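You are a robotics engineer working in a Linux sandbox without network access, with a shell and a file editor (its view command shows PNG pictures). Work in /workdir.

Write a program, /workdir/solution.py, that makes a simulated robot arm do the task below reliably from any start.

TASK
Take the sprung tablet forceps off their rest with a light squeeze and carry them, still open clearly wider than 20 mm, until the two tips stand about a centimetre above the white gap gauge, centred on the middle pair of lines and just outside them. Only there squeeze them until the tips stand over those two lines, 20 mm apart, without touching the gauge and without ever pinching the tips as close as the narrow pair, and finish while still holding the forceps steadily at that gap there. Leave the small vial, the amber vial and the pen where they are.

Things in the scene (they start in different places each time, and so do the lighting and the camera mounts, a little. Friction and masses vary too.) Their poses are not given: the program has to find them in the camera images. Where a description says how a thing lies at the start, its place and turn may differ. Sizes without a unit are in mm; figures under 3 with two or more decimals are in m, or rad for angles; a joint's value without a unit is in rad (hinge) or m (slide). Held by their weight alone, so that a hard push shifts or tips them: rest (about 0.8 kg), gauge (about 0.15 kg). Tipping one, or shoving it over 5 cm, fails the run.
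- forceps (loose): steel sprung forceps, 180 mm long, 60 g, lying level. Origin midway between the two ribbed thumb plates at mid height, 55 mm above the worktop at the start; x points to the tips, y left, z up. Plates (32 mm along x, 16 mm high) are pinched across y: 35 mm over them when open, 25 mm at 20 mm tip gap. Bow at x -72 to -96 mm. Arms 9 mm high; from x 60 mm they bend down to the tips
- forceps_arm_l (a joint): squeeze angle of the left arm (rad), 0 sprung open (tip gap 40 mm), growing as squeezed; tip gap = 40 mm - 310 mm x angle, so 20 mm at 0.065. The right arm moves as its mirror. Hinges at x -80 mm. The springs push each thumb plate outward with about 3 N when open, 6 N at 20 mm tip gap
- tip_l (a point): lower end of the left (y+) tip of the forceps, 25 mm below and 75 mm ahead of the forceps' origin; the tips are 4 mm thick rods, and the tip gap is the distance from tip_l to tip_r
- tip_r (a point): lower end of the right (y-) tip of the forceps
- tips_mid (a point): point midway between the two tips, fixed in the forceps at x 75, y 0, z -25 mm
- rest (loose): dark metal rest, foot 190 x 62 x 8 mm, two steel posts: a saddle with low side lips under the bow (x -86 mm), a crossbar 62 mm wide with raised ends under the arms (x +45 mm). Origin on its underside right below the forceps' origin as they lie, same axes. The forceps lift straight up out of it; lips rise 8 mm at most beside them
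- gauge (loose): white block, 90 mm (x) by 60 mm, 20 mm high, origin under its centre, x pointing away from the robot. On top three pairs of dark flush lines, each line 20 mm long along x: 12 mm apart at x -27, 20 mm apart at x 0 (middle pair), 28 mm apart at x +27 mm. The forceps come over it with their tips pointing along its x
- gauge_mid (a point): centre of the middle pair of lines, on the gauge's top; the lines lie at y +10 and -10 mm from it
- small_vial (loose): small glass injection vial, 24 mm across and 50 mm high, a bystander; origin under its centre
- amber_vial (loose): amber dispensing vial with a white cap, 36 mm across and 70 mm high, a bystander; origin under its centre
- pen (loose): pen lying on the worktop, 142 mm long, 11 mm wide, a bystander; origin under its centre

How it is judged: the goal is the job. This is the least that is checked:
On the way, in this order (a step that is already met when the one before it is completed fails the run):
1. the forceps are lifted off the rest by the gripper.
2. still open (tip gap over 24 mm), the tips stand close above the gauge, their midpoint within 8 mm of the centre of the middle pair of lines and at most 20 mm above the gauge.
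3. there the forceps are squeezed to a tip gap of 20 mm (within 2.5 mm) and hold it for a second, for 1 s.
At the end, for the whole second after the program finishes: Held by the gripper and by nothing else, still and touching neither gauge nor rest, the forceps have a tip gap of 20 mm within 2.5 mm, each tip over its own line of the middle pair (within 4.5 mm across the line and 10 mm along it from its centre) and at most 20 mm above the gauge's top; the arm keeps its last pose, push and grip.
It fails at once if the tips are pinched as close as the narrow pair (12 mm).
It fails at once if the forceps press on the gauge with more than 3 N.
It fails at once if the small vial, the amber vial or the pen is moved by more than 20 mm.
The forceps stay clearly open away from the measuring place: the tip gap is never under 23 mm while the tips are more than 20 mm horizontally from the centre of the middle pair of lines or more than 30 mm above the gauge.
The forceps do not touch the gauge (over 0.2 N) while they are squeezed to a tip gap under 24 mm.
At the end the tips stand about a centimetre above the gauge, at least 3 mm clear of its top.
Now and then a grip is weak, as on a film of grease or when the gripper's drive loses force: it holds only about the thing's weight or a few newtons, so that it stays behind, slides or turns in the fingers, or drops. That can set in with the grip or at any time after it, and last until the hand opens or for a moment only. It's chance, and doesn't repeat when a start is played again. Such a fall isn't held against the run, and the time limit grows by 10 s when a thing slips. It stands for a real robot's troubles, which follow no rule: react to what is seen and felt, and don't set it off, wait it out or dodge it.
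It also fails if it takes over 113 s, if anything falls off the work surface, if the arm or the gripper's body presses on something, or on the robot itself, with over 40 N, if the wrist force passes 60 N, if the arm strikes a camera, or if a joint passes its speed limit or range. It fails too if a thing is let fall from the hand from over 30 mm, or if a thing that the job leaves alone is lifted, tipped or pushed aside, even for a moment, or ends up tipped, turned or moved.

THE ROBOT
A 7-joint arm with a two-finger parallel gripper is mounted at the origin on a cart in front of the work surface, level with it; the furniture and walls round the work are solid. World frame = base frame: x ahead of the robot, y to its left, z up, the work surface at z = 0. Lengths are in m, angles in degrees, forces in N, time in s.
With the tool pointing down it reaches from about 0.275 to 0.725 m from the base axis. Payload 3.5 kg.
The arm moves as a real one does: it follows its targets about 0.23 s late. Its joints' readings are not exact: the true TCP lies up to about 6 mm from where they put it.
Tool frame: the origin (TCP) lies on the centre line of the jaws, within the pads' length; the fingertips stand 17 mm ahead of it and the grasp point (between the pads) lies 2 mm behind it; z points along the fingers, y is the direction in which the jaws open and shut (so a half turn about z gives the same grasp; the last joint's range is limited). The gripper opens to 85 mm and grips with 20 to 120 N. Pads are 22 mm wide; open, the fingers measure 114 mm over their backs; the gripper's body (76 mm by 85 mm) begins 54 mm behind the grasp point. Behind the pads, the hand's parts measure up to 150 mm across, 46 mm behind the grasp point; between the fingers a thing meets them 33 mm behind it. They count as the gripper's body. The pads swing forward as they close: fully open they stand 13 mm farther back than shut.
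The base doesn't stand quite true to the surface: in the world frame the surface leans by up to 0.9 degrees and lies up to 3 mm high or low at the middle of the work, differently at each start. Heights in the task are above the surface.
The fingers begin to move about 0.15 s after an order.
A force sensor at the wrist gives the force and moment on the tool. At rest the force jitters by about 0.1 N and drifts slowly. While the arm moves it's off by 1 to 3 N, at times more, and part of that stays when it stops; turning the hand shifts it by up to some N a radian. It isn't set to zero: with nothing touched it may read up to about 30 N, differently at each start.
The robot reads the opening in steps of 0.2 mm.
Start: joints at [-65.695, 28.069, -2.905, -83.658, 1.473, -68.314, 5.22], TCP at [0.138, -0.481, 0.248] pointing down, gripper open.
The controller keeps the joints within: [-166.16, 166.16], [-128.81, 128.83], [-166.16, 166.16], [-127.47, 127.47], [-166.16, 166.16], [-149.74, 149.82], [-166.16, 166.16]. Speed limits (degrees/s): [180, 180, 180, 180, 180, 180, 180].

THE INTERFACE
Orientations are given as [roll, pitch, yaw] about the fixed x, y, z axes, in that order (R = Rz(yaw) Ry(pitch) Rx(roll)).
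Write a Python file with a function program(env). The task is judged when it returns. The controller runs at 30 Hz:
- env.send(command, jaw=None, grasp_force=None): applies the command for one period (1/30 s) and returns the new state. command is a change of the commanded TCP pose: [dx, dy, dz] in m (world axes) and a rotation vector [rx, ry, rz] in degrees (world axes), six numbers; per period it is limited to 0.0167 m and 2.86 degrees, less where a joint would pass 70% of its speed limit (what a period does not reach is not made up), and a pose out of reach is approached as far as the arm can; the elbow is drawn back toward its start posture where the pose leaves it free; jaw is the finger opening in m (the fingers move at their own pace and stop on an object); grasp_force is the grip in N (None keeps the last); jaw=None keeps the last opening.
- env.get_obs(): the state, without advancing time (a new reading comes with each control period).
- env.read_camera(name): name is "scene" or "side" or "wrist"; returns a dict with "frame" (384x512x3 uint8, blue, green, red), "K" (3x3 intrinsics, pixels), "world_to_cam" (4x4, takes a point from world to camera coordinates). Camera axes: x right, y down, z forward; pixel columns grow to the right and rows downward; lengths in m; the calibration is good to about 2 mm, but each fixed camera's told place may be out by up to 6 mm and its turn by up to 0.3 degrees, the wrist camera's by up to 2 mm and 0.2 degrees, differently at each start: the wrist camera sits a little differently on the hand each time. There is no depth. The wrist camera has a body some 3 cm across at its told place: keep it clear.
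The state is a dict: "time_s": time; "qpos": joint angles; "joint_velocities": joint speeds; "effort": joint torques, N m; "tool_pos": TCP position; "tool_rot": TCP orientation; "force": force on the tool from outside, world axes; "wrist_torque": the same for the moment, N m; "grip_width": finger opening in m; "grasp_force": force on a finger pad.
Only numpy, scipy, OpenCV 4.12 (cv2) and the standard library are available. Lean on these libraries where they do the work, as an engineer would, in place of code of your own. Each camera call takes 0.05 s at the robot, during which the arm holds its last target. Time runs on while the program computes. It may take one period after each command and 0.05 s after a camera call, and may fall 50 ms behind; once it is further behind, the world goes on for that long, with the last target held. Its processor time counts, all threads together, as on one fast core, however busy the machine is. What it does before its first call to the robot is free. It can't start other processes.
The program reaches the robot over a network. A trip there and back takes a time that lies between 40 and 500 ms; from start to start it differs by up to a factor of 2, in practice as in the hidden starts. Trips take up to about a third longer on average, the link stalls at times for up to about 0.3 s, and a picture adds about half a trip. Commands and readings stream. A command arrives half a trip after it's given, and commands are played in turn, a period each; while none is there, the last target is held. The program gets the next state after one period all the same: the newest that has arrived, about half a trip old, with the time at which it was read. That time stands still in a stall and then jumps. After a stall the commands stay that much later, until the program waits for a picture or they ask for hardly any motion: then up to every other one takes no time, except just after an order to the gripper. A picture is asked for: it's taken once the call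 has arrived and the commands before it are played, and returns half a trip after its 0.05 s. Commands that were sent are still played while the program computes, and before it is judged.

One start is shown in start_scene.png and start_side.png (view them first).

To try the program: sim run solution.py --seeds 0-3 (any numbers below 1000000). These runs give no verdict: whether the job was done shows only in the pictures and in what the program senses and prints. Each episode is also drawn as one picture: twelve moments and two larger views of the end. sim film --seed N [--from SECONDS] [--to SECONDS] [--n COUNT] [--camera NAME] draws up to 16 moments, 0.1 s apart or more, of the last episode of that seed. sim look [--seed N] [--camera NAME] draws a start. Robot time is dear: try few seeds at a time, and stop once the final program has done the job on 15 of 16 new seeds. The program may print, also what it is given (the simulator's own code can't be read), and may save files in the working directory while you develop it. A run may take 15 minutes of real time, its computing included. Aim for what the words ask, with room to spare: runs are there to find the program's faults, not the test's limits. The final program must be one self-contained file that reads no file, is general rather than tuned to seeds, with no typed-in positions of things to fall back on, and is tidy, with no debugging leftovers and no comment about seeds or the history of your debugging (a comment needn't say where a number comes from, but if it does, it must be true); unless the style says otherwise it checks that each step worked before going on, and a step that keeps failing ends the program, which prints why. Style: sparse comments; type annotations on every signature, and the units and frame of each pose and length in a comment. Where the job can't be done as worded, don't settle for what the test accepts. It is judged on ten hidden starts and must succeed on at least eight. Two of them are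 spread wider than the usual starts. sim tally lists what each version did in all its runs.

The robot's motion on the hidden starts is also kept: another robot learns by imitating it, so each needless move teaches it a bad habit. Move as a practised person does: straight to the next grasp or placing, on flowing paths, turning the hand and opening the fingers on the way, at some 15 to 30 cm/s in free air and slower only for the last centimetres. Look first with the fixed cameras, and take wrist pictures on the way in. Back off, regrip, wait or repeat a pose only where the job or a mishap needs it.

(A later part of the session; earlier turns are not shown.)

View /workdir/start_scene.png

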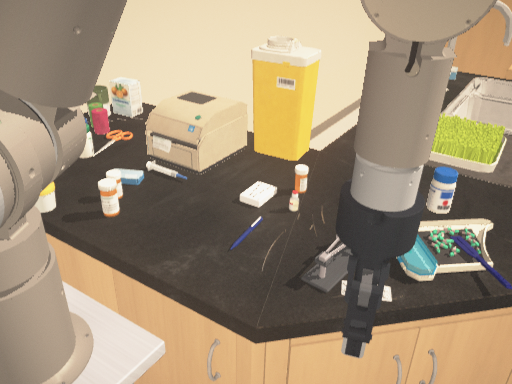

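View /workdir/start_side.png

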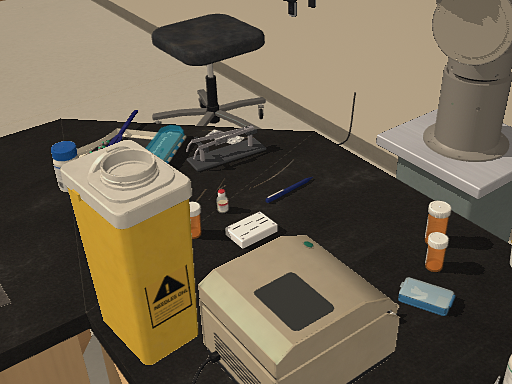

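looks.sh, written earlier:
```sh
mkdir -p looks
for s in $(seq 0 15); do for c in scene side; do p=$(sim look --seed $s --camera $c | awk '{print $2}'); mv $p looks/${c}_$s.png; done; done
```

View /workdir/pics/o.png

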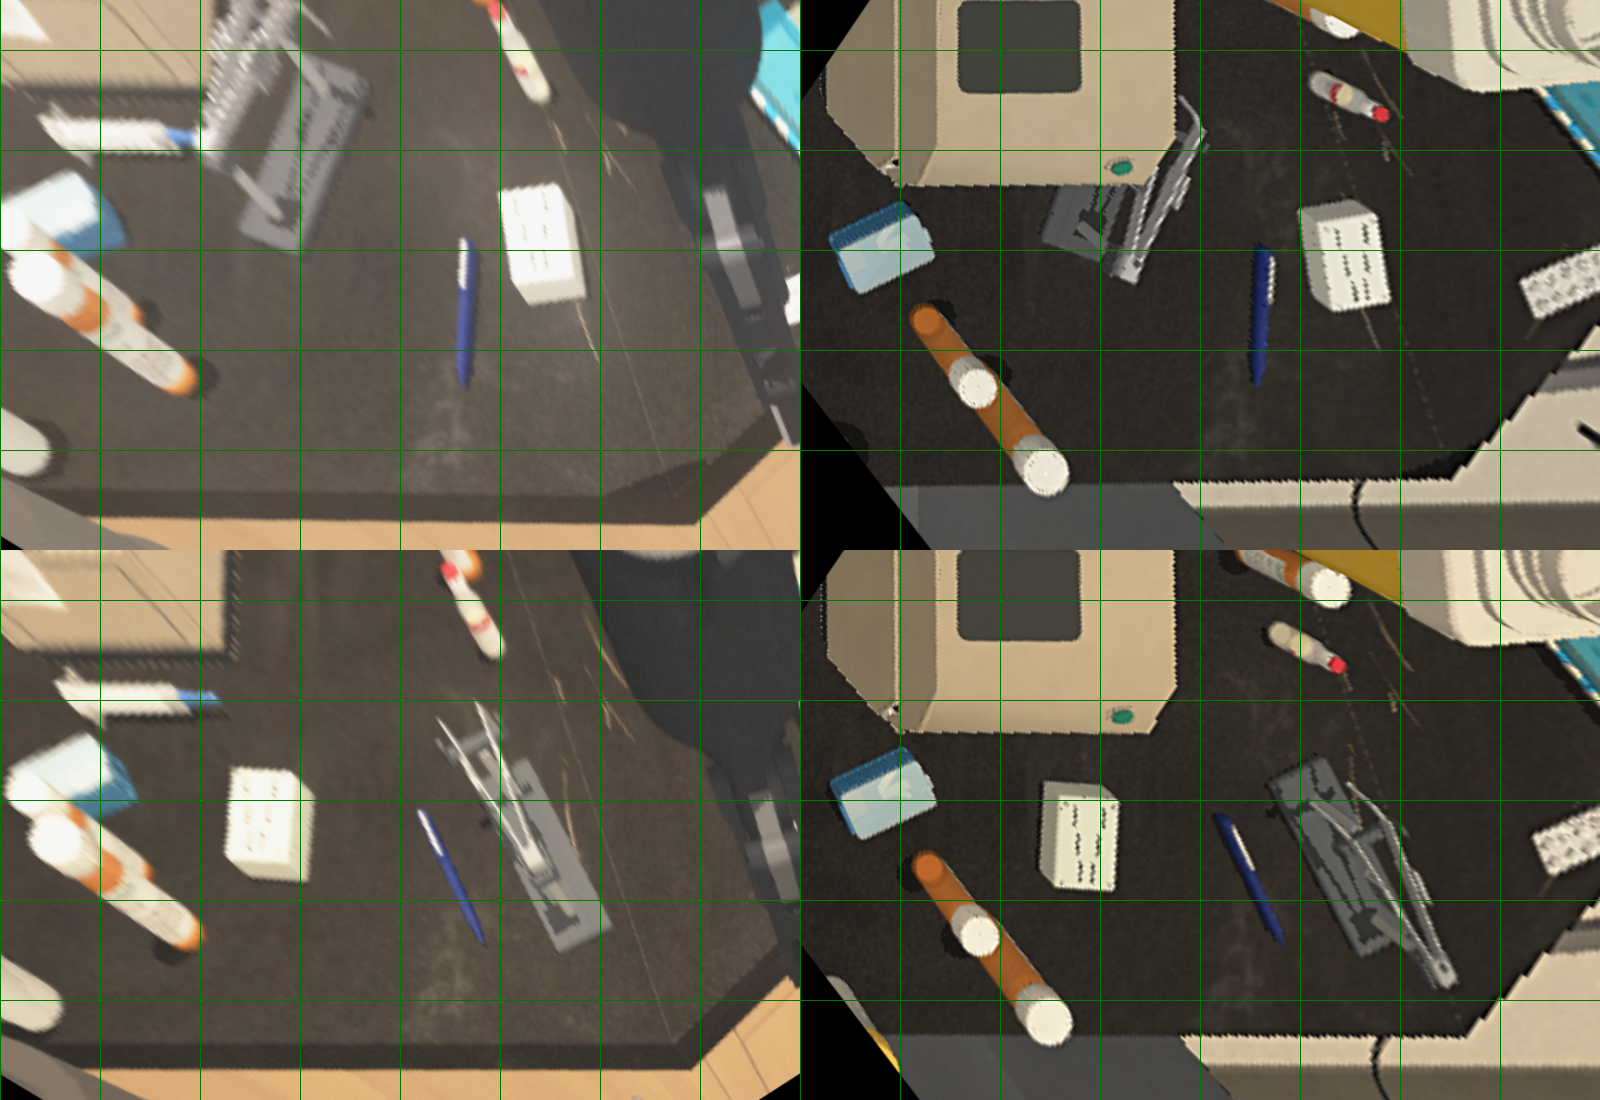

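```bash
cd /workdir; cat > probe1.py <<'E'
import numpy as np, pickle
from scipy.spatial.transform import Rotation as Ro
def program(env):
    o=env.get_obs()
    S={'p':o['tool_pos'].copy(),'R':Ro.from_euler('xyz',o['tool_rot'],degrees=True)}
    log=[];pics=[]
    def go(p,e,T,hold=12):
        p=np.array(p);R=Ro.from_euler('xyz',e,degrees=True);p0=S['p'].copy();R0=S['R'];rv=(R*R0.inv()).as_rotvec()
        n=int(T*30)
        for i in range(1,n+hold+1):
            t=min(1,i/n);s=t**3*(10-15*t+6*t*t)
            q=p0+s*(p-p0);Q=Ro.from_rotvec(rv*s)*R0
            o=env.send(list(q-S['p'])+list((Q*S['R'].inv()).as_rotvec(degrees=True)))
            S['p']=q;S['R']=Q;log.append((q,o))
    def pic():
        c=env.read_camera('wrist');c['obs']=env.send([0]*6);c['cmd']=S['p'];pics.append(c);print(S['p'],c['obs']['tool_pos'],c['obs']['tool_rot'],c['obs']['time_s'])
    go([.45,-.137,.25],[180,0,26],2.2);pic()
    go([.45,-.137,.15],[180,0,26],.8);pic()
    go([.45,-.137,.10],[180,0,26],.6);pic()
    go([.47,-.15,.115],[180,35,116-180],2.0);pic()
    go([.47,-.13,.115],[180,35,26],2.0);pic()
    go([.40,.125,.115],[180,0,0],2.0);pic()
    pickle.dump((log,pics),open('/workdir/data/p1.pkl','wb'))
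E
sim run probe1.py --seeds 1; python -c "
import pickle,cv2,numpy as np
from scipy.spatial.transform import Rotation as Ro
np.set_printoptions(precision=4,suppress=True)
l,p=pickle.load(open('data/p1.pkl','rb'))
ims=[c['frame'] for c in p]
cv2.imwrite('pics/o.png',np.vstack([np.hstack(ims[:3]),np.hstack(ims[3:])]))
for c in p:
  T=np.eye(4);T[:3,:3]=Ro.from_euler('xyz',c['obs']['tool_rot'],degrees=True).as_matrix();T[:3,3]=c['obs']['tool_pos']
  X=np.linalg.inv(c['world_to_cam']@T);print(X[:3,3],Ro.from_matrix(X[:3,:3]).as_euler('xyz',degrees=True))
"
```

View /workdir/pics/o.png

```text
seed 1: ran (18.68 s)
  peaks (forces smoothed over 0.04 s; joint_speed as a share of its limit): {'wrist_N': 1.12, 'joint_speed': 0.36}
  printed:
    [ 0.45  -0.137  0.25 ] [ 0.44892795 -0.13725182  0.25023408] [ 1.79902164e+02 -1.06794344e-02  2.59525735e+01] 3.2083
    [ 0.45  -0.137  0.15 ] [ 0.44881286 -0.13714942  0.15029174] [ 1.79913413e+02 -8.98847078e-03  2.59527108e+01] 5.2583
    [ 0.45  -0.137  0.1  ] [ 0.44881115 -0.137171    0.10028766] [ 1.79910844e+02 -1.26054326e-02  2.59495965e+01] 7.1167
    [ 0.47  -0.15   0.115] [ 0.46892645 -0.15022381  0.11533083] [-179.92616371   34.81853328  -63.40224965] 10.3667
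    [ 0.47  -0.13   0.115] [ 0.46888484 -0.13028842  0.11532859] [-179.92782523   34.81975082   26.60403535] 13.625
    [0.4   0.125 0.115] [0.39801283 0.12421005 0.11493061] [ 1.79692749e+02 -9.83516965e-02  4.55850752e-01] 16.8583
seed 1 drawn, picture: /workdir/pics/film_3_1.png
1 run
[ 0.0744  0.0144 -0.1255] [-17.2692  -0.0028  90.1284]
[ 0.0744  0.0136 -0.1258] [-17.3073  -0.0744  90.0594]
[ 0.0743  0.0136 -0.1257] [-17.3194  -0.0835  90.063 ]
[ 0.0747  0.0137 -0.125 ] [-17.3175   0.0224  89.9981]
[ 0.074   0.0143 -0.1259] [-17.264   -0.0216  90.1253]
[ 0.0759  0.014  -0.1266] [-17.1221  -0.1086  90.1003]
```

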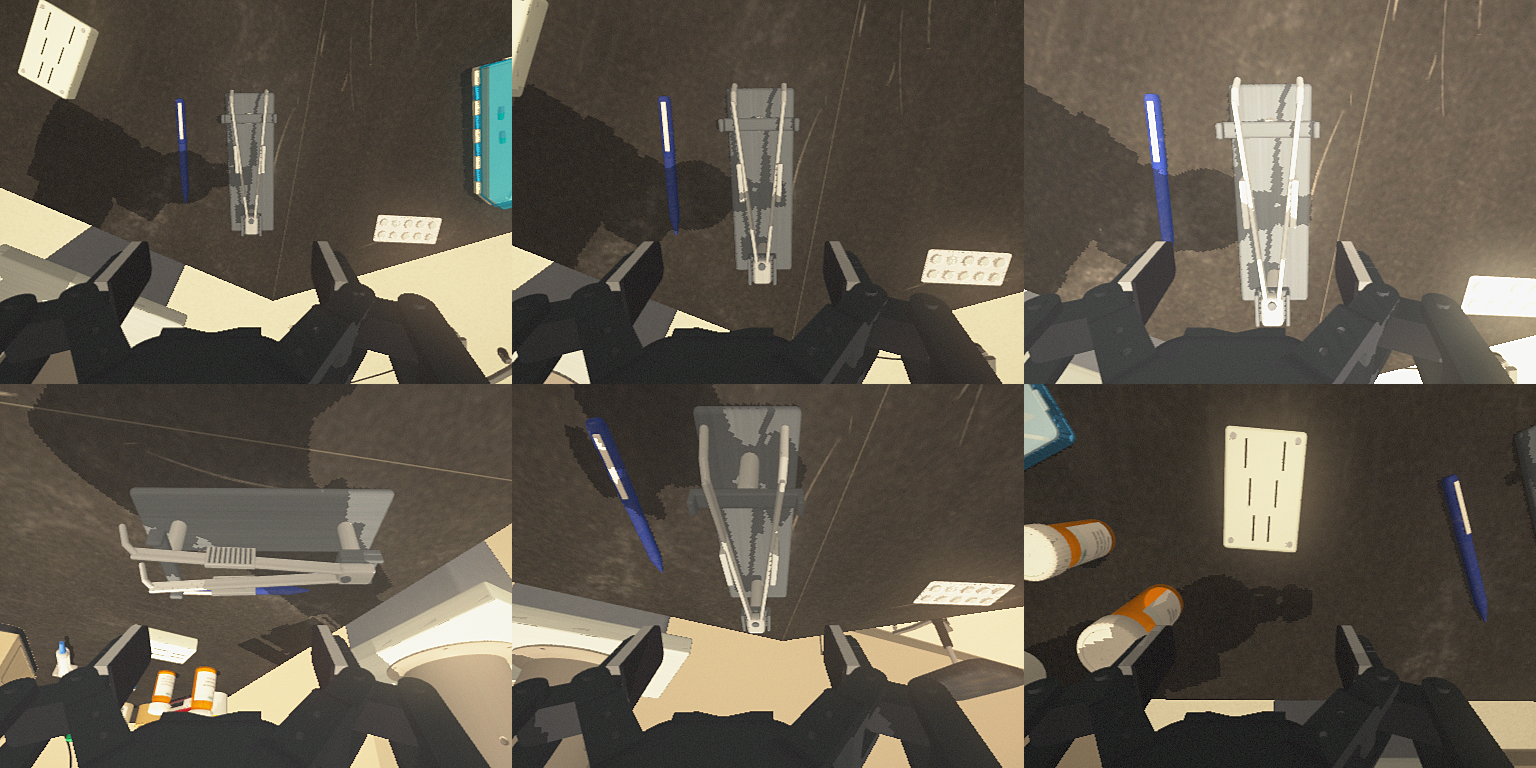

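```bash
cd /workdir; python -c "
import pickle,cv2,numpy as np
l,p=pickle.load(open('data/p1.pkl','rb'))
z=lambda im,x0,y0,x1,y1,k: cv2.resize(im[y0:y1,x0:x1],None,fx=k,fy=k,interpolation=cv2.INTER_CUBIC)
cv2.imwrite('pics/o.png',np.hstack([z(p[1]['frame'],190,60,310,340,4),z(p[2]['frame'],185,60,305,340,4),z(p[4]['frame'],170,0,300,280,4)]))
cv2.imwrite('pics/o2.png',np.vstack([z(p[3]['frame'],100,90,400,230,5),z(p[2]['frame'],90,220,390,340,5)]))
"
```

View /workdir/pics/o.png

View /workdir/pics/o2.png

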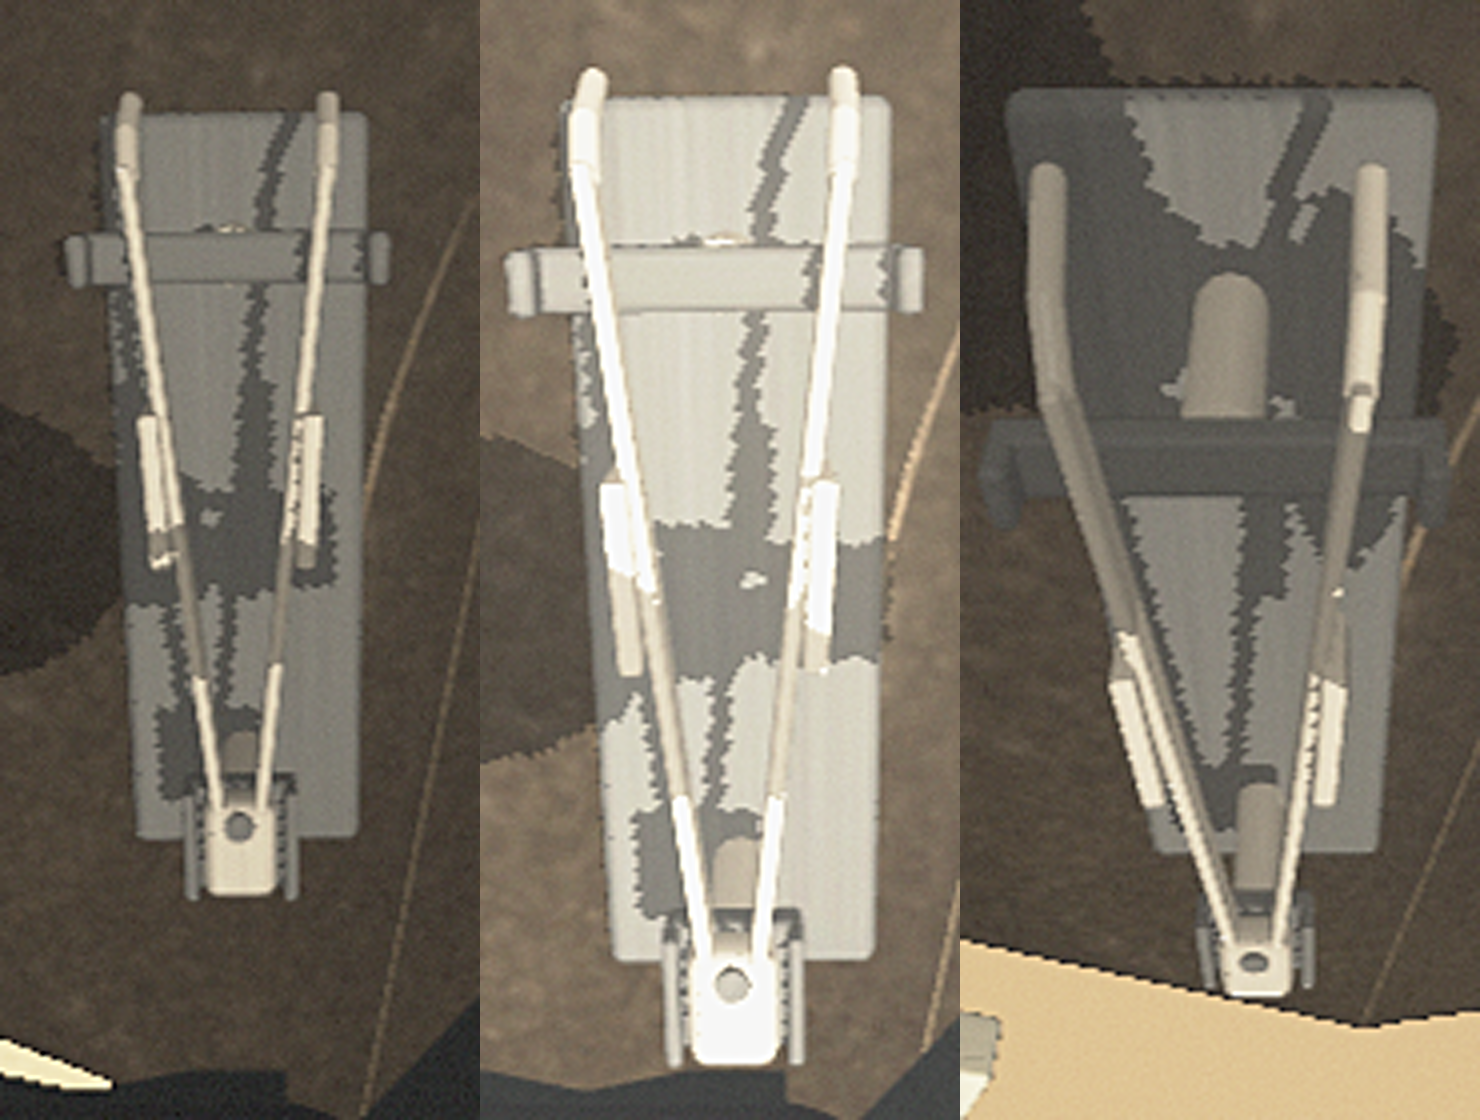

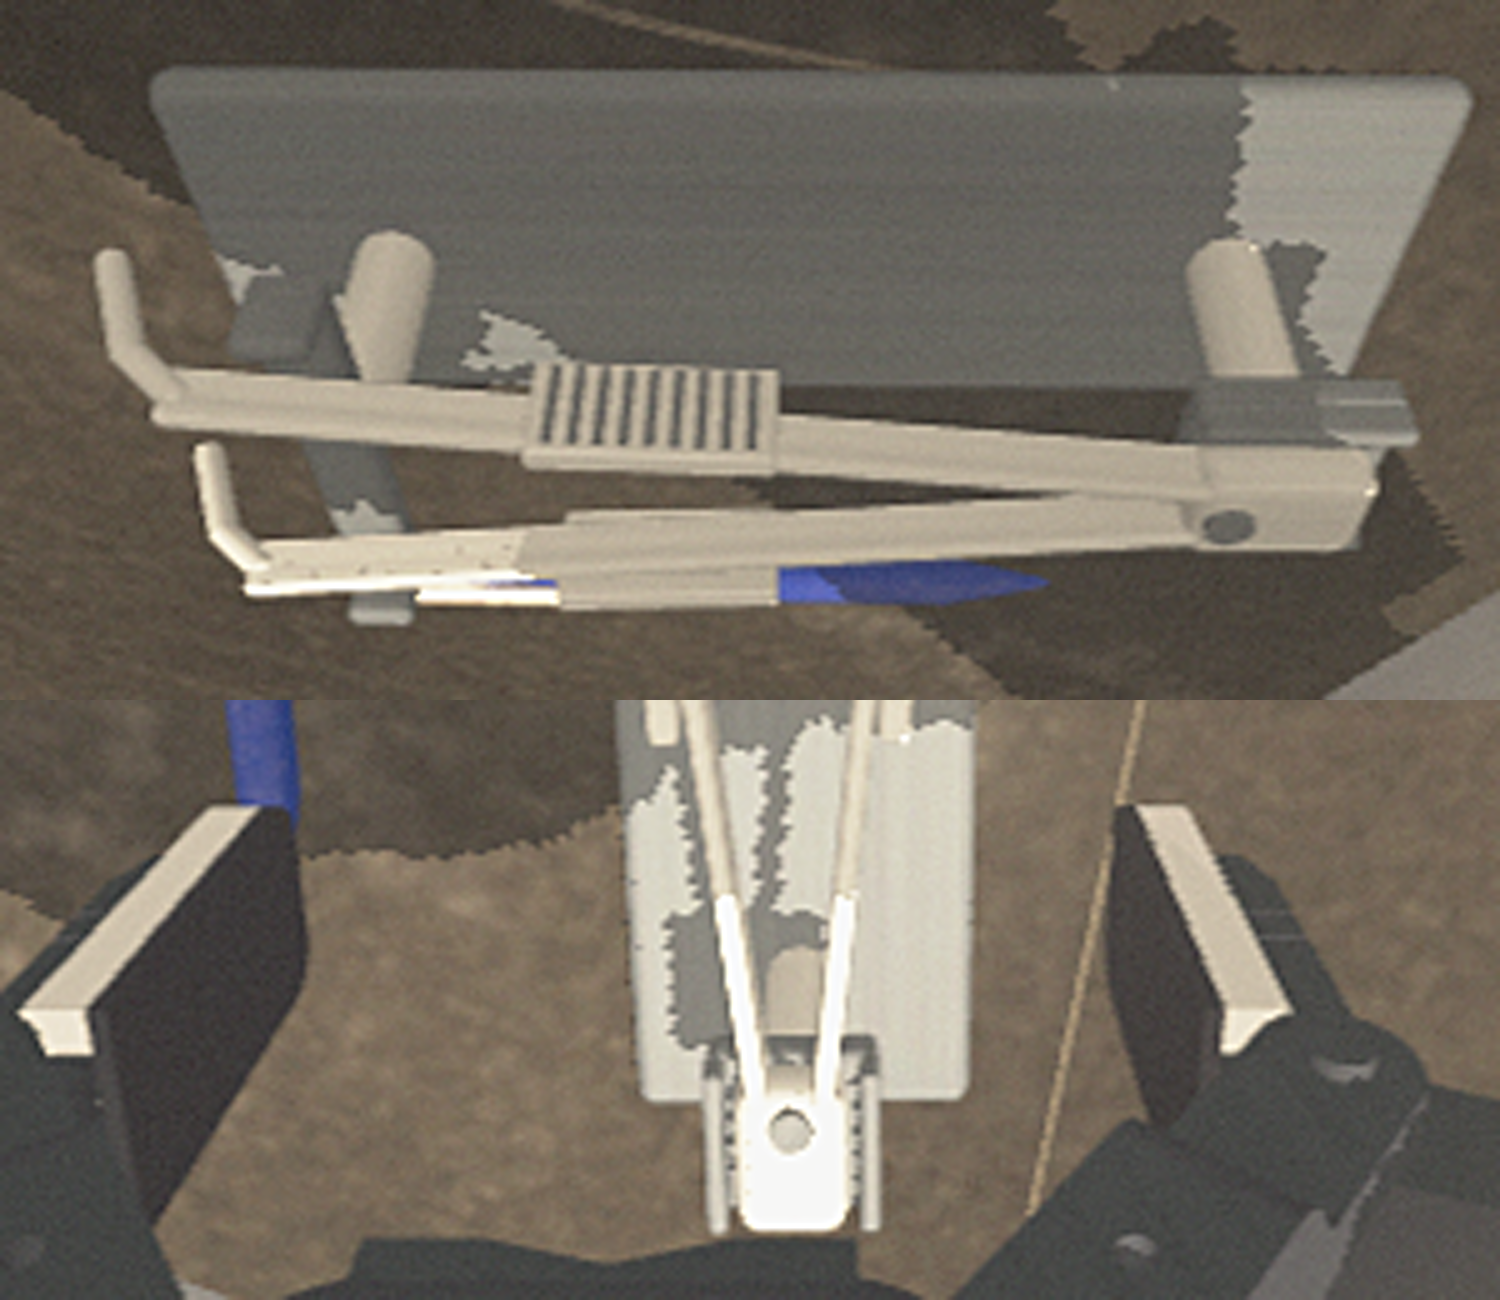

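```bash
cd /workdir; cat > tri.py <<'E'
import pickle,numpy as np
from scipy.optimize import least_squares
np.set_printoptions(precision=1,suppress=True)
l,p=pickle.load(open('data/p1.pkl','rb'))
crop={1:(190,60,4,0),2:(185,60,4,480),4:(170,0,4,960),3:(100,90,5,0)}
P=dict(rivet={1:(240,826),2:(732,984),4:(1253,962),3:(1229,526)},
tr={1:(328,103),2:(843,80),4:(1372,180),3:(111,264)},tl={1:(131,104),2:(593,83),4:(1047,181),3:(207,456)},
kr={3:(124,348),4:(1366,297),2:(845,112),1:(328,127)},kl={3:(221,530),4:(1046,297),2:(585,116),1:(127,129)},
ar={3:(155,414),4:(1360,397),2:(843,163),1:(326,166)},
prf={1:(312,416),2:(827,481),4:(1334,682),3:(524,460)},prr={1:(306,567),2:(817,671),4:(1325,805),3:(775,466)},
plf={1:(147,417),2:(611,484),4:(1121,680),3:(560,604)},plr={1:(160,567),2:(630,675),4:(1154,807),3:(778,600)},
bow={1:(241,895),2:(735,1064),4:(1256,996),3:(1365,520)},
armroot_r={1:(263,808),2:(762,958),4:(1278,942),3:(1205,493)},
ffr={1:(368,113),2:(891,97),4:(1438,92),3:(148,85)},frr={1:(357,837),2:(875,960),4:(1378,852),3:(1475,92)},
frl={1:(138,838),2:(613,961),4:(1155,853)},ffl={1:(108,112),2:(566,97),4:(1003,92)},
cbr={1:(381,261),2:(912,280),3:(283,345)},cbl={1:(76,263),2:(520,285),3:(383,616)})
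X={}
for k,v in P.items():
    def f(x):
        r=[]
        for i,(a,b) in v.items():
            x0,y0,s,o=crop[i];u=np.array([x0+(a-o+.5)/s-.5,y0+(b+.5)/s-.5])
            q=p[i]['K']@(p[i]['world_to_cam'][:3]@np.r_[x,1]);r+=list(q[:2]/q[2]-u)
        return r
    s=least_squares(f,[.45,-.13,.05]);X[k]=s.x*1e3;print(k,X[k],s.fun)
o=(X['prf']+X['prr']+X['plf']+X['plr'])/4-[0,0,8]
d=(X['tr']+X['tl'])/2-X['bow'];a=np.arctan2(d[1],d[0]);print(o,np.degrees(a))
R=np.array([[np.cos(a),np.sin(a),0],[-np.sin(a),np.cos(a),0],[0,0,1]])
for k in X:print(k,R@(X[k]-o))
E
python tri.py
```

```text
rivet [ 396.2 -168.9   63.7] [-0.5 -0.5 -0.6 -0.8  1.3  0.2  0.9  0.5]
tr [ 540.7 -119.4   34.5] [-0.6 -0.8 -0.7 -0.8  1.6  0.   1.8  0.5]
tl [522.7 -83.1  34.9] [-0.7 -0.7 -0.8 -1.1  1.6 -0.   1.8  0.6]
kr [ 534.9 -121.5   50.5] [ 1.5  1.4  2.3 -0.9 -0.9 -0.4 -0.6  0.1]
kl [517.7 -86.8  50.8] [ 1.2  1.   1.6 -0.5 -0.7 -0.7 -0.6  0.1]
ar [ 528.3 -123.9   60.9] [ 2.1  1.1  2.2 -0.4 -0.8 -1.1 -0.6 -0.3]
prf [ 486.1 -142.1   65.6] [-0.3 -0.8 -1.1 -0.6  1.7  0.2  1.1  0.4]
prr [ 457.6 -154.9   65.6] [-0.3 -0.5 -0.7 -0.6  1.3  0.   0.9  0.5]
plf [ 471.6 -113.2   65.3] [-0.5 -0.5 -0.6 -0.7  1.1  0.5  0.8 -0. ]
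plr [ 444.3 -128.5   65.9] [-0.3  0.1 -0.5 -0.8  1.  -0.   0.7  0.4]
bow [ 379.6 -177.1   62.7] [-0.4 -0.5 -0.8 -0.7  1.4  0.2  0.8  0.5]
armroot_r [ 402.2 -171.8   61.9] [-0.4 -1.2 -0.8 -0.9  1.   1.1  1.1  0.1]
ffr [ 544.7 -128.8    7.5] [-0.8 -0.7 -1.1 -1.2  1.4  0.7  1.  -0.3]
frr [ 376.2 -213.1   10.3] [-0.  -0.7 -0.5 -1.3  1.   0.1  1.2  0.8]
frl [ 347.9 -158.7   10. ] [-0.4  0.2 -0.4 -0.3  0.9  0.1]
ffl [517.8 -74.4   6.8] [-1.9  0.1 -1.4 -0.4  2.3 -0. ]
cbr [ 517.6 -141.6   58.7] [-0.1 -0.3  0.1  0.3 -0.1 -0. ]
cbl [492.1 -89.3  59.8] [ 0.4 -0.5  0.1 -0.5  1.1  0.5]
[ 464.9 -134.7   57.6] 26.502461974984595
rivet [-76.7   0.    6.1]
tr [ 74.6 -20.2 -23.1]
tl [ 74.7  20.3 -22.7]
kr [ 68.5 -19.4  -7.1]
kl [68.6 19.3 -6.8]
ar [ 61.5 -18.6   3.3]
prf [ 15.7 -16.1   8. ]
prr [-15.6 -14.9   8. ]
plf [15.6 16.2  7.7]
plr [-15.7  14.7   8.3]
bow [-95.3   0.1   5.1]
armroot_r [-72.7  -5.2   4.3]
ffr [ 74.1 -30.3 -50.1]
frr [-114.4  -30.6  -47.3]
frl [-115.4   30.7  -47.6]
ffl [ 74.2  30.3 -50.7]
cbr [ 44.1 -29.7   1.1]
cbl [44.6 28.4  2.2]
```

```bash
cd /workdir; cat > probe2.py <<'E'
import numpy as np, pickle
from scipy.spatial.transform import Rotation as Ro
def program(env):
    o=env.get_obs()
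    S={'p':o['tool_pos'].copy(),'R':Ro.from_euler('xyz',o['tool_rot'],degrees=True)}
    log=[];pics=[]
    def go(p,e,T,hold=12,jaw=None):
        p=np.array(p);R=Ro.from_euler('xyz',e,degrees=True);p0=S['p'].copy();R0=S['R'];rv=(R*R0.inv()).as_rotvec()
        n=int(T*30)
        for i in range(1,n+hold+1):
            t=min(1,i/n);s=t**3*(10-15*t+6*t*t)
            q=p0+s*(p-p0);Q=Ro.from_rotvec(rv*s)*R0
            o=env.send(list(q-S['p'])+list((Q*S['R'].inv()).as_rotvec(degrees=True)),jaw=jaw,grasp_force=20)
            S['p']=q;S['R']=Q;log.append((q,jaw,o))
    def grip(w,n=20):
        for i in range(n):
            o=env.send([0]*6,jaw=w);log.append((S['p'],w,o))
    def pic():
        c=env.read_camera('wrist');c['obs']=o=env.send([0]*6);c['cmd']=S['p'];pics.append(c);print(S['p'],o['time_s'],o['grip_width'],o['grasp_force'],o['force'])
    g=[.4649-.0015,-.1347-.0015]
    go(g+[.12],[180,0,26.5],2.2,jaw=.055);pic()
    go(g+[.0555],[180,0,26.5],.8);pic()
    grip(.031,25);pic()
    go(g+[.11],[180,0,26.5],.8);pic()
    go([.397,.125,.085],[180,0,0],1.6);pic()
    go([.397,.125,.057],[180,0,0],.6);pic()
    grip(.027);pic()
    grip(.025);pic()
    for n in('scene','side'):pics.append(env.read_camera(n))
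    pickle.dump((log,pics),open('/workdir/data/p2.pkl','wb'))
E
python -c "
import pickle,numpy as np
l,p=pickle.load(open('data/p1.pkl','rb'));c=p[5]
T=np.linalg.inv(c['world_to_cam'])
for u in ((240,108),(241,68),(237,145)):
  d=T[:3,:3]@np.linalg.solve(c['K'],[*u,1]);print(T[:3,3]+d*(0.02-T[2,3])/d[2])
"
```

```text
[0.47247288 0.12455019 0.02      ]
[0.50088322 0.12344281 0.02      ]
[0.44404217 0.12732126 0.02      ]
```

```bash
cd /workdir; sim run probe2.py --seeds 1; python -c "
import pickle,cv2,numpy as np
l,p=pickle.load(open('data/p2.pkl','rb'))
ims=[cv2.resize(c['frame'][40:340,130:340],None,fx=2,fy=2,interpolation=cv2.INTER_CUBIC) for c in p[:8]]
cv2.imwrite('pics/o.png',np.vstack([np.hstack(ims[:4]),np.hstack(ims[4:])]))
for q,j,o in l:
  if j is not None and j<.05: print(round(o['time_s'],2),j,round(o['grip_width'],4),round(o['grasp_force'],2),o['force'].round(2))
"
```

View /workdir/pics/o.png

```text
seed 1: ran (19.91 s)
  peaks (forces smoothed over 0.04 s; joint_speed as a share of its limit): {'wrist_N': 6.25, 'joint_speed': 0.33}
  printed:
    [ 0.4634 -0.1362  0.12  ] 3.2083 0.054946 0.0 [  3.16033675 -10.5655654   -8.03073338]
    [ 0.4634 -0.1362  0.0555] 5.2583 0.054946 0.0 [  3.05924731 -10.47695014  -7.5144832 ]
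    [ 0.4634 -0.1362  0.0555] 6.9417 0.031042 4.06512625515461 [  3.06254285 -10.74577715  -1.61805313]
    [ 0.4634 -0.1362  0.11  ] 9.0 0.031042 3.771900460124016 [  2.97923296 -10.60849123  -8.35901254]
    [0.397 0.125 0.085] 11.85 0.031042 3.771299868822098 [  4.18718389 -12.47137543  -8.40480799]
    [0.397 0.125 0.057] 13.7083 0.031042 3.771178275346756 [  4.23320724 -12.17590047  -8.28934829]
    [0.397 0.125 0.057] 15.225 0.027058 5.651200041174889 [  4.22445521 -12.07918084  -8.41222454]
    [0.397 0.125 0.057] 16.7333 0.025065999999999998 7.142139226198196 [  4.10461412 -12.3200023   -8.30580875]
seed 1 drawn, picture: /workdir/pics/film_4_1.png
1 run
5.29 0.031 0.0549 0.0 [  2.99 -10.54  -7.54]
5.33 0.031 0.0549 0.0 [  3.05 -10.61  -7.43]
5.34 0.031 0.0549 0.0 [  3.13 -10.56  -7.6 ]
5.39 0.031 0.0549 0.0 [  3.07 -10.52  -7.59]
5.42 0.031 0.0549 0.0 [  3.13 -10.57  -7.6 ]
5.46 0.031 0.0549 0.0 [  3.12 -10.58  -7.61]
5.49 0.031 0.0549 0.0 [  3.22 -10.59  -7.63]
5.53 0.031 0.0549 0.0 [  3.19 -10.65  -7.54]
5.55 0.031 0.0549 0.0 [  3.07 -10.59  -7.56]
5.59 0.031 0.0549 0.0 [  3.15 -10.54  -7.56]
5.62 0.031 0.0549 0.0 [  3.08 -10.58  -7.54]
5.66 0.031 0.0549 0.0 [  2.96 -10.55  -7.44]
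5.69 0.031 0.0549 0.0 [  3.05 -10.68  -7.52]
5.72 0.031 0.0549 0.0 [  3.07 -10.57  -7.53]
5.75 0.031 0.0549 0.0 [  3.13 -10.4   -7.57]
5.79 0.031 0.0549 0.0 [  3.   -10.68  -7.63]
5.82 0.031 0.0549 0.0 [  3.11 -10.63  -7.58]
5.86 0.031 0.0549 0.0 [  3.21 -10.72  -7.6 ]
5.89 0.031 0.0549 0.0 [  2.86 -10.6   -7.69]
5.91 0.031 0.0549 0.0 [  2.95 -10.54  -7.66]
5.96 0.031 0.0503 0.0 [  3.05 -10.62  -7.76]
5.97 0.031 0.048 0.0 [  2.89 -10.61  -7.71]
6.03 0.031 0.0405 0.0 [  2.97 -10.7   -7.84]
6.06 0.031 0.0355 0.63 [  3.   -11.24  -6.98]
6.09 0.031 0.0317 4.23 [  2.6  -10.54  -2.03]
13.74 0.027 0.031 3.77 [  4.36 -12.22  -8.16]
13.78 0.027 0.031 3.77 [  4.24 -11.99  -8.33]
13.8 0.027 0.031 3.77 [  4.29 -12.16  -8.31]
13.84 0.027 0.031 3.77 [  4.29 -12.15  -8.48]
13.87 0.027 0.031 3.77 [  4.41 -11.98  -8.34]
13.9 0.027 0.031 3.77 [  4.25 -11.99  -8.29]
13.94 0.027 0.031 3.77 [  4.26 -12.08  -8.4 ]
13.97 0.027 0.031 3.77 [  4.12 -12.11  -8.43]
14.01 0.027 0.031 3.77 [  4.27 -12.07  -8.41]
14.04 0.027 0.031 3.77 [  4.28 -12.09  -8.27]
14.07 0.027 0.031 3.77 [  4.27 -11.93  -8.27]
14.11 0.027 0.031 3.77 [  4.23 -12.12  -8.27]
14.14 0.027 0.031 3.77 [  4.1  -12.08  -8.31]
14.18 0.027 0.031 3.77 [  4.25 -12.03  -8.3 ]
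14.2 0.027 0.031 3.77 [  4.29 -11.99  -8.34]
14.24 0.027 0.031 3.77 [  4.22 -11.93  -8.3 ]
14.28 0.027 0.031 3.77 [  4.22 -11.95  -8.35]
14.3 0.027 0.031 3.77 [  4.29 -12.05  -8.31]
14.33 0.027 0.031 3.77 [  4.26 -12.22  -8.33]
14.38 0.027 0.0305 4.06 [  4.18 -12.02  -8.37]
15.26 0.025 0.0271 5.65 [  4.32 -12.    -8.52]
15.29 0.025 0.0271 5.65 [  4.22 -12.08  -8.46]
15.32 0.025 0.0271 5.65 [  4.27 -12.12  -8.53]
15.36 0.025 0.0271 5.65 [  4.27 -12.12  -8.45]
15.39 0.025 0.0271 5.65 [  4.22 -12.14  -8.43]
15.43 0.025 0.0271 5.65 [  4.34 -12.19  -8.4 ]
15.46 0.025 0.0271 5.65 [  4.26 -12.19  -8.42]
15.48 0.025 0.0271 5.65 [  4.27 -12.18  -8.45]
15.53 0.025 0.0271 5.65 [  4.24 -12.11  -8.51]
15.55 0.025 0.0271 5.65 [  4.25 -12.19  -8.49]
15.59 0.025 0.0271 5.65 [  4.27 -12.17  -8.52]
15.62 0.025 0.0271 5.65 [  4.34 -12.18  -8.6 ]
15.66 0.025 0.0271 5.65 [  4.29 -12.13  -8.49]
15.69 0.025 0.0271 5.65 [  4.36 -12.17  -8.53]
15.72 0.025 0.0271 5.65 [  4.27 -12.26  -8.48]
15.76 0.025 0.0271 5.65 [  4.2  -12.13  -8.54]
15.78 0.025 0.0271 5.65 [  4.09 -12.19  -8.6 ]
15.82 0.025 0.0271 5.65 [  4.3  -12.19  -8.56]
15.86 0.025 0.0271 5.65 [  4.09 -12.09  -8.51]
15.89 0.025 0.0266 6.31 [  4.16 -12.15  -8.82]
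```

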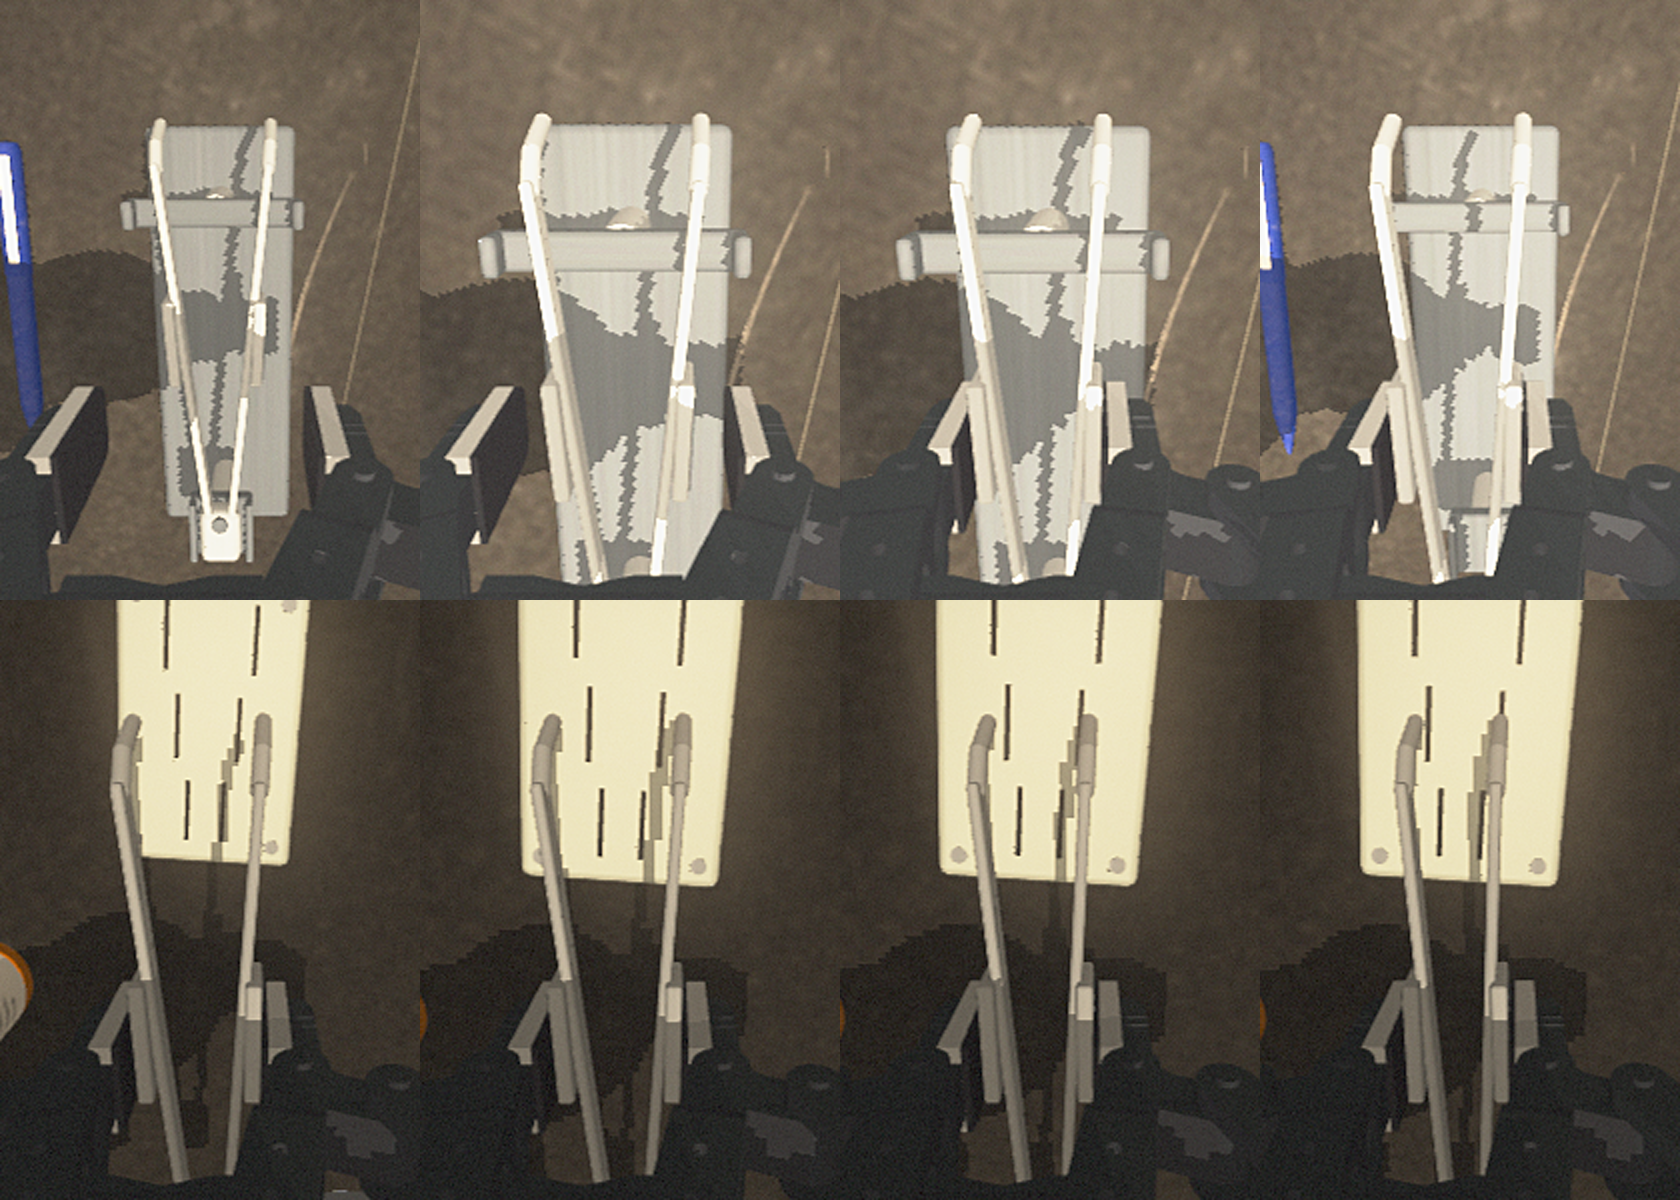

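```bash
cd /workdir; sed -i 's/seq 0 15/seq 16 63/' looks.sh; bash looks.sh; cat > calib_looks.py <<'E'
import numpy as np,cv2,pickle,glob
ref=pickle.load(open('data/s1.pkl','rb'));chk=pickle.load(open('data/s0.pkl','rb'))
sift=cv2.SIFT_create(contrastThreshold=0.015)
def feat(im):
    k,d=sift.detectAndCompute(cv2.resize(cv2.cvtColor(im,6),None,fx=2,fy=2,interpolation=2),None)
    return (np.array([a.pt for a in k])+.5)/2-.5,d
out={}
for n in('scene','side'):
    c=ref[n];T=np.linalg.inv(c['world_to_cam']);u,d=feat(c['frame'])
    r=np.c_[u,np.ones(len(u))]@np.linalg.inv(c['K']).T@T[:3,:3].T
    P=T[:3,3]+r*((0.03-T[2,3])/r[:,2])[:,None]
    ok=(P[:,0]>.25)&(P[:,0]<1.1)&(P[:,1]>-.55)&(P[:,1]<.8)&(r[:,2]<0)
    P=P[ok];d=d[ok]
    for s in range(len(glob.glob('looks/side_*'))):
        im=cv2.imread(f'looks/{n}_{s}.png');v,e=feat(im)
        m=[a for a,b in cv2.BFMatcher().knnMatch(d,e,k=2) if a.distance<.8*b.distance]
        rv=cv2.Rodrigues(c['world_to_cam'][:3,:3])[0];tv=c['world_to_cam'][:3,3].copy().reshape(3,1)
        _,rv,tv,inl=cv2.solvePnPRansac(P[[a.queryIdx for a in m]],v[[a.trainIdx for a in m]],c['K'],None,rv,tv,True,500,2.0)
        W=np.eye(4);W[:3,:3]=cv2.Rodrigues(rv)[0];W[:3,3]=tv.ravel()
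        out.setdefault(s,{})[n]=dict(frame=im,K=c['K'],world_to_cam=W)
        if s==0 or len(inl)<25:print(n,s,len(inl),np.linalg.inv(W)[:3,3],np.linalg.inv(chk[n]['world_to_cam'])[:3,3])
pickle.dump(out,open('data/looks.pkl','wb'))
E
python calib_looks.py; python -c "
import pickle,numpy as np
np.set_printoptions(precision=4,suppress=True,linewidth=150)
l,p=pickle.load(open('data/p2.pkl','rb'))
for q,j,o in l[::4]: print(round(o['time_s'],2),q,o['tool_pos'],o['wrist_torque'],round(o['grasp_force'],3))
"
```

```text
scene 0 249 [-0.20597884 -0.60375746  0.58569429] [-0.21721268 -0.61190302  0.57822316]
side 0 199 [1.19555873 0.82028278 0.78299269] [1.18144547 0.83069691 0.79573267]
0.0 [ 0.1387 -0.4804  0.248 ] [ 0.1387 -0.4804  0.248 ] [ 0.0454 -0.0264  0.051 ] 0.0
0.0 [ 0.1399 -0.4791  0.2475] [ 0.1387 -0.4804  0.248 ] [ 0.0454 -0.0264  0.051 ] 0.0
0.05 [ 0.1453 -0.4734  0.2454] [ 0.1387 -0.4804  0.248 ] [ 0.0457 -0.0158  0.0454] 0.0
0.17 [ 0.1567 -0.4613  0.2409] [ 0.1387 -0.4805  0.248 ] [ 0.0432 -0.0183  0.0493] 0.0
0.32 [ 0.1749 -0.442   0.2337] [ 0.1387 -0.4805  0.2481] [ 0.0429 -0.0106  0.0449] 0.0
0.45 [ 0.1997 -0.4157  0.224 ] [ 0.1387 -0.4805  0.2481] [ 0.0495 -0.0121  0.0459] 0.0
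0.58 [ 0.2301 -0.3835  0.212 ] [ 0.1392 -0.4806  0.2485] [0.0014 0.0109 0.0564] 0.0
0.72 [ 0.2645 -0.3471  0.1984] [ 0.1423 -0.4765  0.2469] [0.0305 0.0184 0.0476] 0.0
0.85 [ 0.301  -0.3083  0.184 ] [ 0.1505 -0.467   0.2432] [-0.0069  0.0241  0.0231] 0.0
0.98 [ 0.3376 -0.2696  0.1696] [ 0.1661 -0.4513  0.2375] [-0.0062  0.0488  0.0147] 0.0
1.12 [ 0.372  -0.2331  0.156 ] [ 0.1877 -0.4292  0.2293] [ 0.0105  0.0407 -0.0092] 0.0
1.25 [ 0.4024 -0.2009  0.1441] [ 0.2154 -0.4008  0.2189] [ 0.0086  0.0528 -0.0493] 0.0
1.38 [ 0.4271 -0.1746  0.1343] [ 0.2477 -0.3674  0.2065] [ 0.0099  0.055  -0.0807] 0.0
1.52 [ 0.4453 -0.1553  0.1271] [ 0.283  -0.3307  0.1929] [ 0.0229  0.0758 -0.1172] 0.0
1.65 [ 0.4568 -0.1432  0.1226] [ 0.3193 -0.293   0.1799] [ 0.0128  0.0817 -0.1312] 0.0
1.78 [ 0.4621 -0.1375  0.1205] [ 0.3544 -0.256   0.1666] [ 0.0014  0.0942 -0.1701] 0.0
1.92 [ 0.4634 -0.1362  0.12  ] [ 0.3861 -0.2216  0.1538] [-0.0172  0.0623 -0.1918] 0.0
2.05 [ 0.4634 -0.1362  0.12  ] [ 0.4112 -0.1913  0.1419] [-0.0041  0.0897 -0.1806] 0.0
2.18 [ 0.4634 -0.1362  0.12  ] [ 0.4327 -0.1679  0.1334] [-0.0162  0.0845 -0.1821] 0.0
2.32 [ 0.4634 -0.1362  0.12  ] [ 0.4476 -0.1516  0.1272] [-0.0101  0.0806 -0.1735] 0.0
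3.31 [ 0.4634 -0.1362  0.119 ] [ 0.4624 -0.1365  0.1203] [-0.0608  0.105  -0.1827] 0.0
3.43 [ 0.4634 -0.1362  0.1102] [ 0.4624 -0.1365  0.1203] [-0.0586  0.1047 -0.1873] 0.0
3.58 [ 0.4634 -0.1362  0.0928] [ 0.4624 -0.1365  0.1203] [-0.0791  0.0985 -0.1685] 0.0
3.7 [ 0.4634 -0.1362  0.0733] [ 0.4624 -0.1365  0.1203] [-0.066   0.1091 -0.1736] 0.0
3.84 [ 0.4634 -0.1362  0.0597] [ 0.4623 -0.1364  0.1203] [-0.0659  0.1132 -0.1841] 0.0
3.97 [ 0.4634 -0.1362  0.0555] [ 0.462  -0.1365  0.1196] [-0.0771  0.1239 -0.1739] 0.0
4.11 [ 0.4634 -0.1362  0.0555] [ 0.463  -0.1366  0.1135] [-0.073   0.1214 -0.183 ] 0.0
4.24 [ 0.4634 -0.1362  0.0555] [ 0.4643 -0.1367  0.1004] [-0.0674  0.1023 -0.2079] 0.0
4.38 [ 0.4634 -0.1362  0.0555] [ 0.4629 -0.1363  0.0825] [-0.0813  0.1133 -0.1909] 0.0
5.34 [ 0.4634 -0.1362  0.0555] [ 0.4626 -0.1364  0.0558] [-0.0664  0.1075 -0.1907] 0.0
5.49 [ 0.4634 -0.1362  0.0555] [ 0.4626 -0.1365  0.0558] [-0.0777  0.1011 -0.1774] 0.0
5.62 [ 0.4634 -0.1362  0.0555] [ 0.4626 -0.1365  0.0558] [-0.0709  0.1114 -0.1737] 0.0
5.75 [ 0.4634 -0.1362  0.0555] [ 0.4625 -0.1365  0.0558] [-0.0749  0.1169 -0.1826] 0.0
5.89 [ 0.4634 -0.1362  0.0555] [ 0.4623 -0.1364  0.0557] [-0.0857  0.131  -0.1811] 0.0
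6.03 [ 0.4634 -0.1362  0.0555] [ 0.4624 -0.1365  0.0558] [-0.0674  0.0971 -0.1898] 0.0
6.99 [ 0.4634 -0.1362  0.0558] [ 0.4628 -0.1367  0.0561] [-0.1079  0.0474 -0.1881] 4.063
7.14 [ 0.4634 -0.1362  0.0611] [ 0.4628 -0.1367  0.0561] [-0.1084  0.056  -0.1777] 4.061
7.27 [ 0.4634 -0.1362  0.0744] [ 0.4628 -0.1367  0.0561] [-0.1098  0.0588 -0.1882] 4.061
7.41 [ 0.4634 -0.1362  0.0911] [ 0.4628 -0.1367  0.0561] [-0.0954  0.0543 -0.1803] 4.06
7.53 [ 0.4634 -0.1362  0.1044] [ 0.4628 -0.1367  0.0561] [-0.1161  0.049  -0.1901] 4.057
7.67 [ 0.4634 -0.1362  0.1097] [ 0.4625 -0.1365  0.0562] [-0.1111  0.0157 -0.1772] 3.784
7.81 [ 0.4634 -0.1362  0.11  ] [ 0.4605 -0.1358  0.0578] [-0.0636  0.1235 -0.1908] 3.771
7.94 [ 0.4634 -0.1362  0.11  ] [ 0.4614 -0.1362  0.0687] [-0.0741  0.0895 -0.1831] 3.772
8.07 [ 0.4634 -0.1362  0.11  ] [ 0.4624 -0.1365  0.0837] [-0.0623  0.0993 -0.1775] 3.773
9.07 [ 0.4634 -0.136   0.11  ] [ 0.4627 -0.1365  0.1109] [-0.0695  0.1011 -0.1679] 3.772
9.2 [ 0.4623 -0.132   0.1096] [ 0.4625 -0.1364  0.1105] [-0.0648  0.0957 -0.1716] 3.771
9.33 [ 0.4591 -0.1193  0.1084] [ 0.4624 -0.1365  0.1103] [-0.0734  0.1033 -0.1848] 3.771
9.47 [ 0.4533 -0.0964  0.1062] [ 0.4623 -0.1364  0.1103] [-0.0559  0.094  -0.1741] 3.771
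9.6 [ 0.4451 -0.0643  0.1031] [ 0.4623 -0.1364  0.1103] [-0.0568  0.0934 -0.1843] 3.771
9.72 [ 0.4354 -0.0259  0.0994] [ 0.4624 -0.1363  0.1103] [-0.0828  0.0871 -0.1804] 3.771
9.86 [0.425  0.0147 0.0956] [ 0.4623 -0.1342  0.1105] [-0.1011  0.0942 -0.1927] 3.772
10.0 [0.4153 0.0531 0.0919] [ 0.4597 -0.1247  0.1084] [-0.1111  0.0785 -0.1814] 3.771
10.13 [0.4071 0.0852 0.0888] [ 0.4548 -0.1065  0.1064] [-0.119   0.0808 -0.1805] 3.771
10.27 [0.4013 0.1081 0.0866] [ 0.4486 -0.0792  0.104 ] [-0.1121  0.0894 -0.1844] 3.771
10.4 [0.3981 0.1208 0.0854] [ 0.4403 -0.0444  0.1009] [-0.0722  0.1058 -0.1908] 3.772
10.53 [0.397  0.1248 0.085 ] [ 0.4308 -0.0054  0.0974] [-0.0319  0.0981 -0.1871] 3.771
10.66 [0.397 0.125 0.085] [0.4224 0.0312 0.0952] [-0.011   0.0915 -0.1927] 3.772
10.8 [0.397 0.125 0.085] [0.4127 0.0682 0.0917] [ 0.0105  0.0975 -0.197 ] 3.771
10.93 [0.397 0.125 0.085] [0.4052 0.0954 0.089 ] [ 0.029   0.0892 -0.1831] 3.771
11.92 [0.397  0.125  0.0847] [0.3965 0.125  0.0852] [-0.0165  0.1075 -0.1858] 3.771
12.05 [0.397  0.125  0.0791] [0.396  0.1248 0.085 ] [-0.023   0.0892 -0.163 ] 3.771
12.18 [0.397  0.125  0.0681] [0.3958 0.1248 0.0849] [-0.0203  0.079  -0.1801] 3.771
12.32 [0.397  0.125  0.0591] [0.3959 0.1248 0.0851] [ 0.0019  0.0839 -0.1848] 3.771
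12.45 [0.397 0.125 0.057] [0.3959 0.1249 0.0853] [-0.0099  0.0793 -0.1736] 3.772
12.58 [0.397 0.125 0.057] [0.396  0.1252 0.085 ] [-0.0063  0.0961 -0.1816] 3.772
12.72 [0.397 0.125 0.057] [0.3972 0.1254 0.0828] [ 0.0047  0.0806 -0.1747] 3.772
12.85 [0.397 0.125 0.057] [0.3968 0.1248 0.0738] [-0.0142  0.0849 -0.1727] 3.771
13.84 [0.397 0.125 0.057] [0.3959 0.1249 0.0573] [-0.0291  0.087  -0.1692] 3.771
13.97 [0.397 0.125 0.057] [0.3959 0.1248 0.0573] [-0.0217  0.087  -0.1641] 3.771
14.11 [0.397 0.125 0.057] [0.3959 0.1248 0.0573] [-0.0178  0.0826 -0.175 ] 3.771
14.24 [0.397 0.125 0.057] [0.3959 0.1248 0.0573] [-0.0156  0.0896 -0.1646] 3.771
14.38 [0.397 0.125 0.057] [0.3959 0.1248 0.0572] [-0.0171  0.0898 -0.1683] 4.056
15.36 [0.397 0.125 0.057] [0.3959 0.1247 0.0572] [-0.0169  0.0991 -0.1621] 5.652
15.48 [0.397 0.125 0.057] [0.3959 0.1247 0.0572] [-0.0148  0.0844 -0.1858] 5.652
15.62 [0.397 0.125 0.057] [0.396  0.1248 0.0573] [-0.0133  0.0897 -0.1666] 5.652
15.76 [0.397 0.125 0.057] [0.396  0.1248 0.0573] [-0.0217  0.093  -0.1762] 5.652
15.89 [0.397 0.125 0.057] [0.396  0.1248 0.0573] [-0.028   0.0959 -0.186 ] 6.306
```

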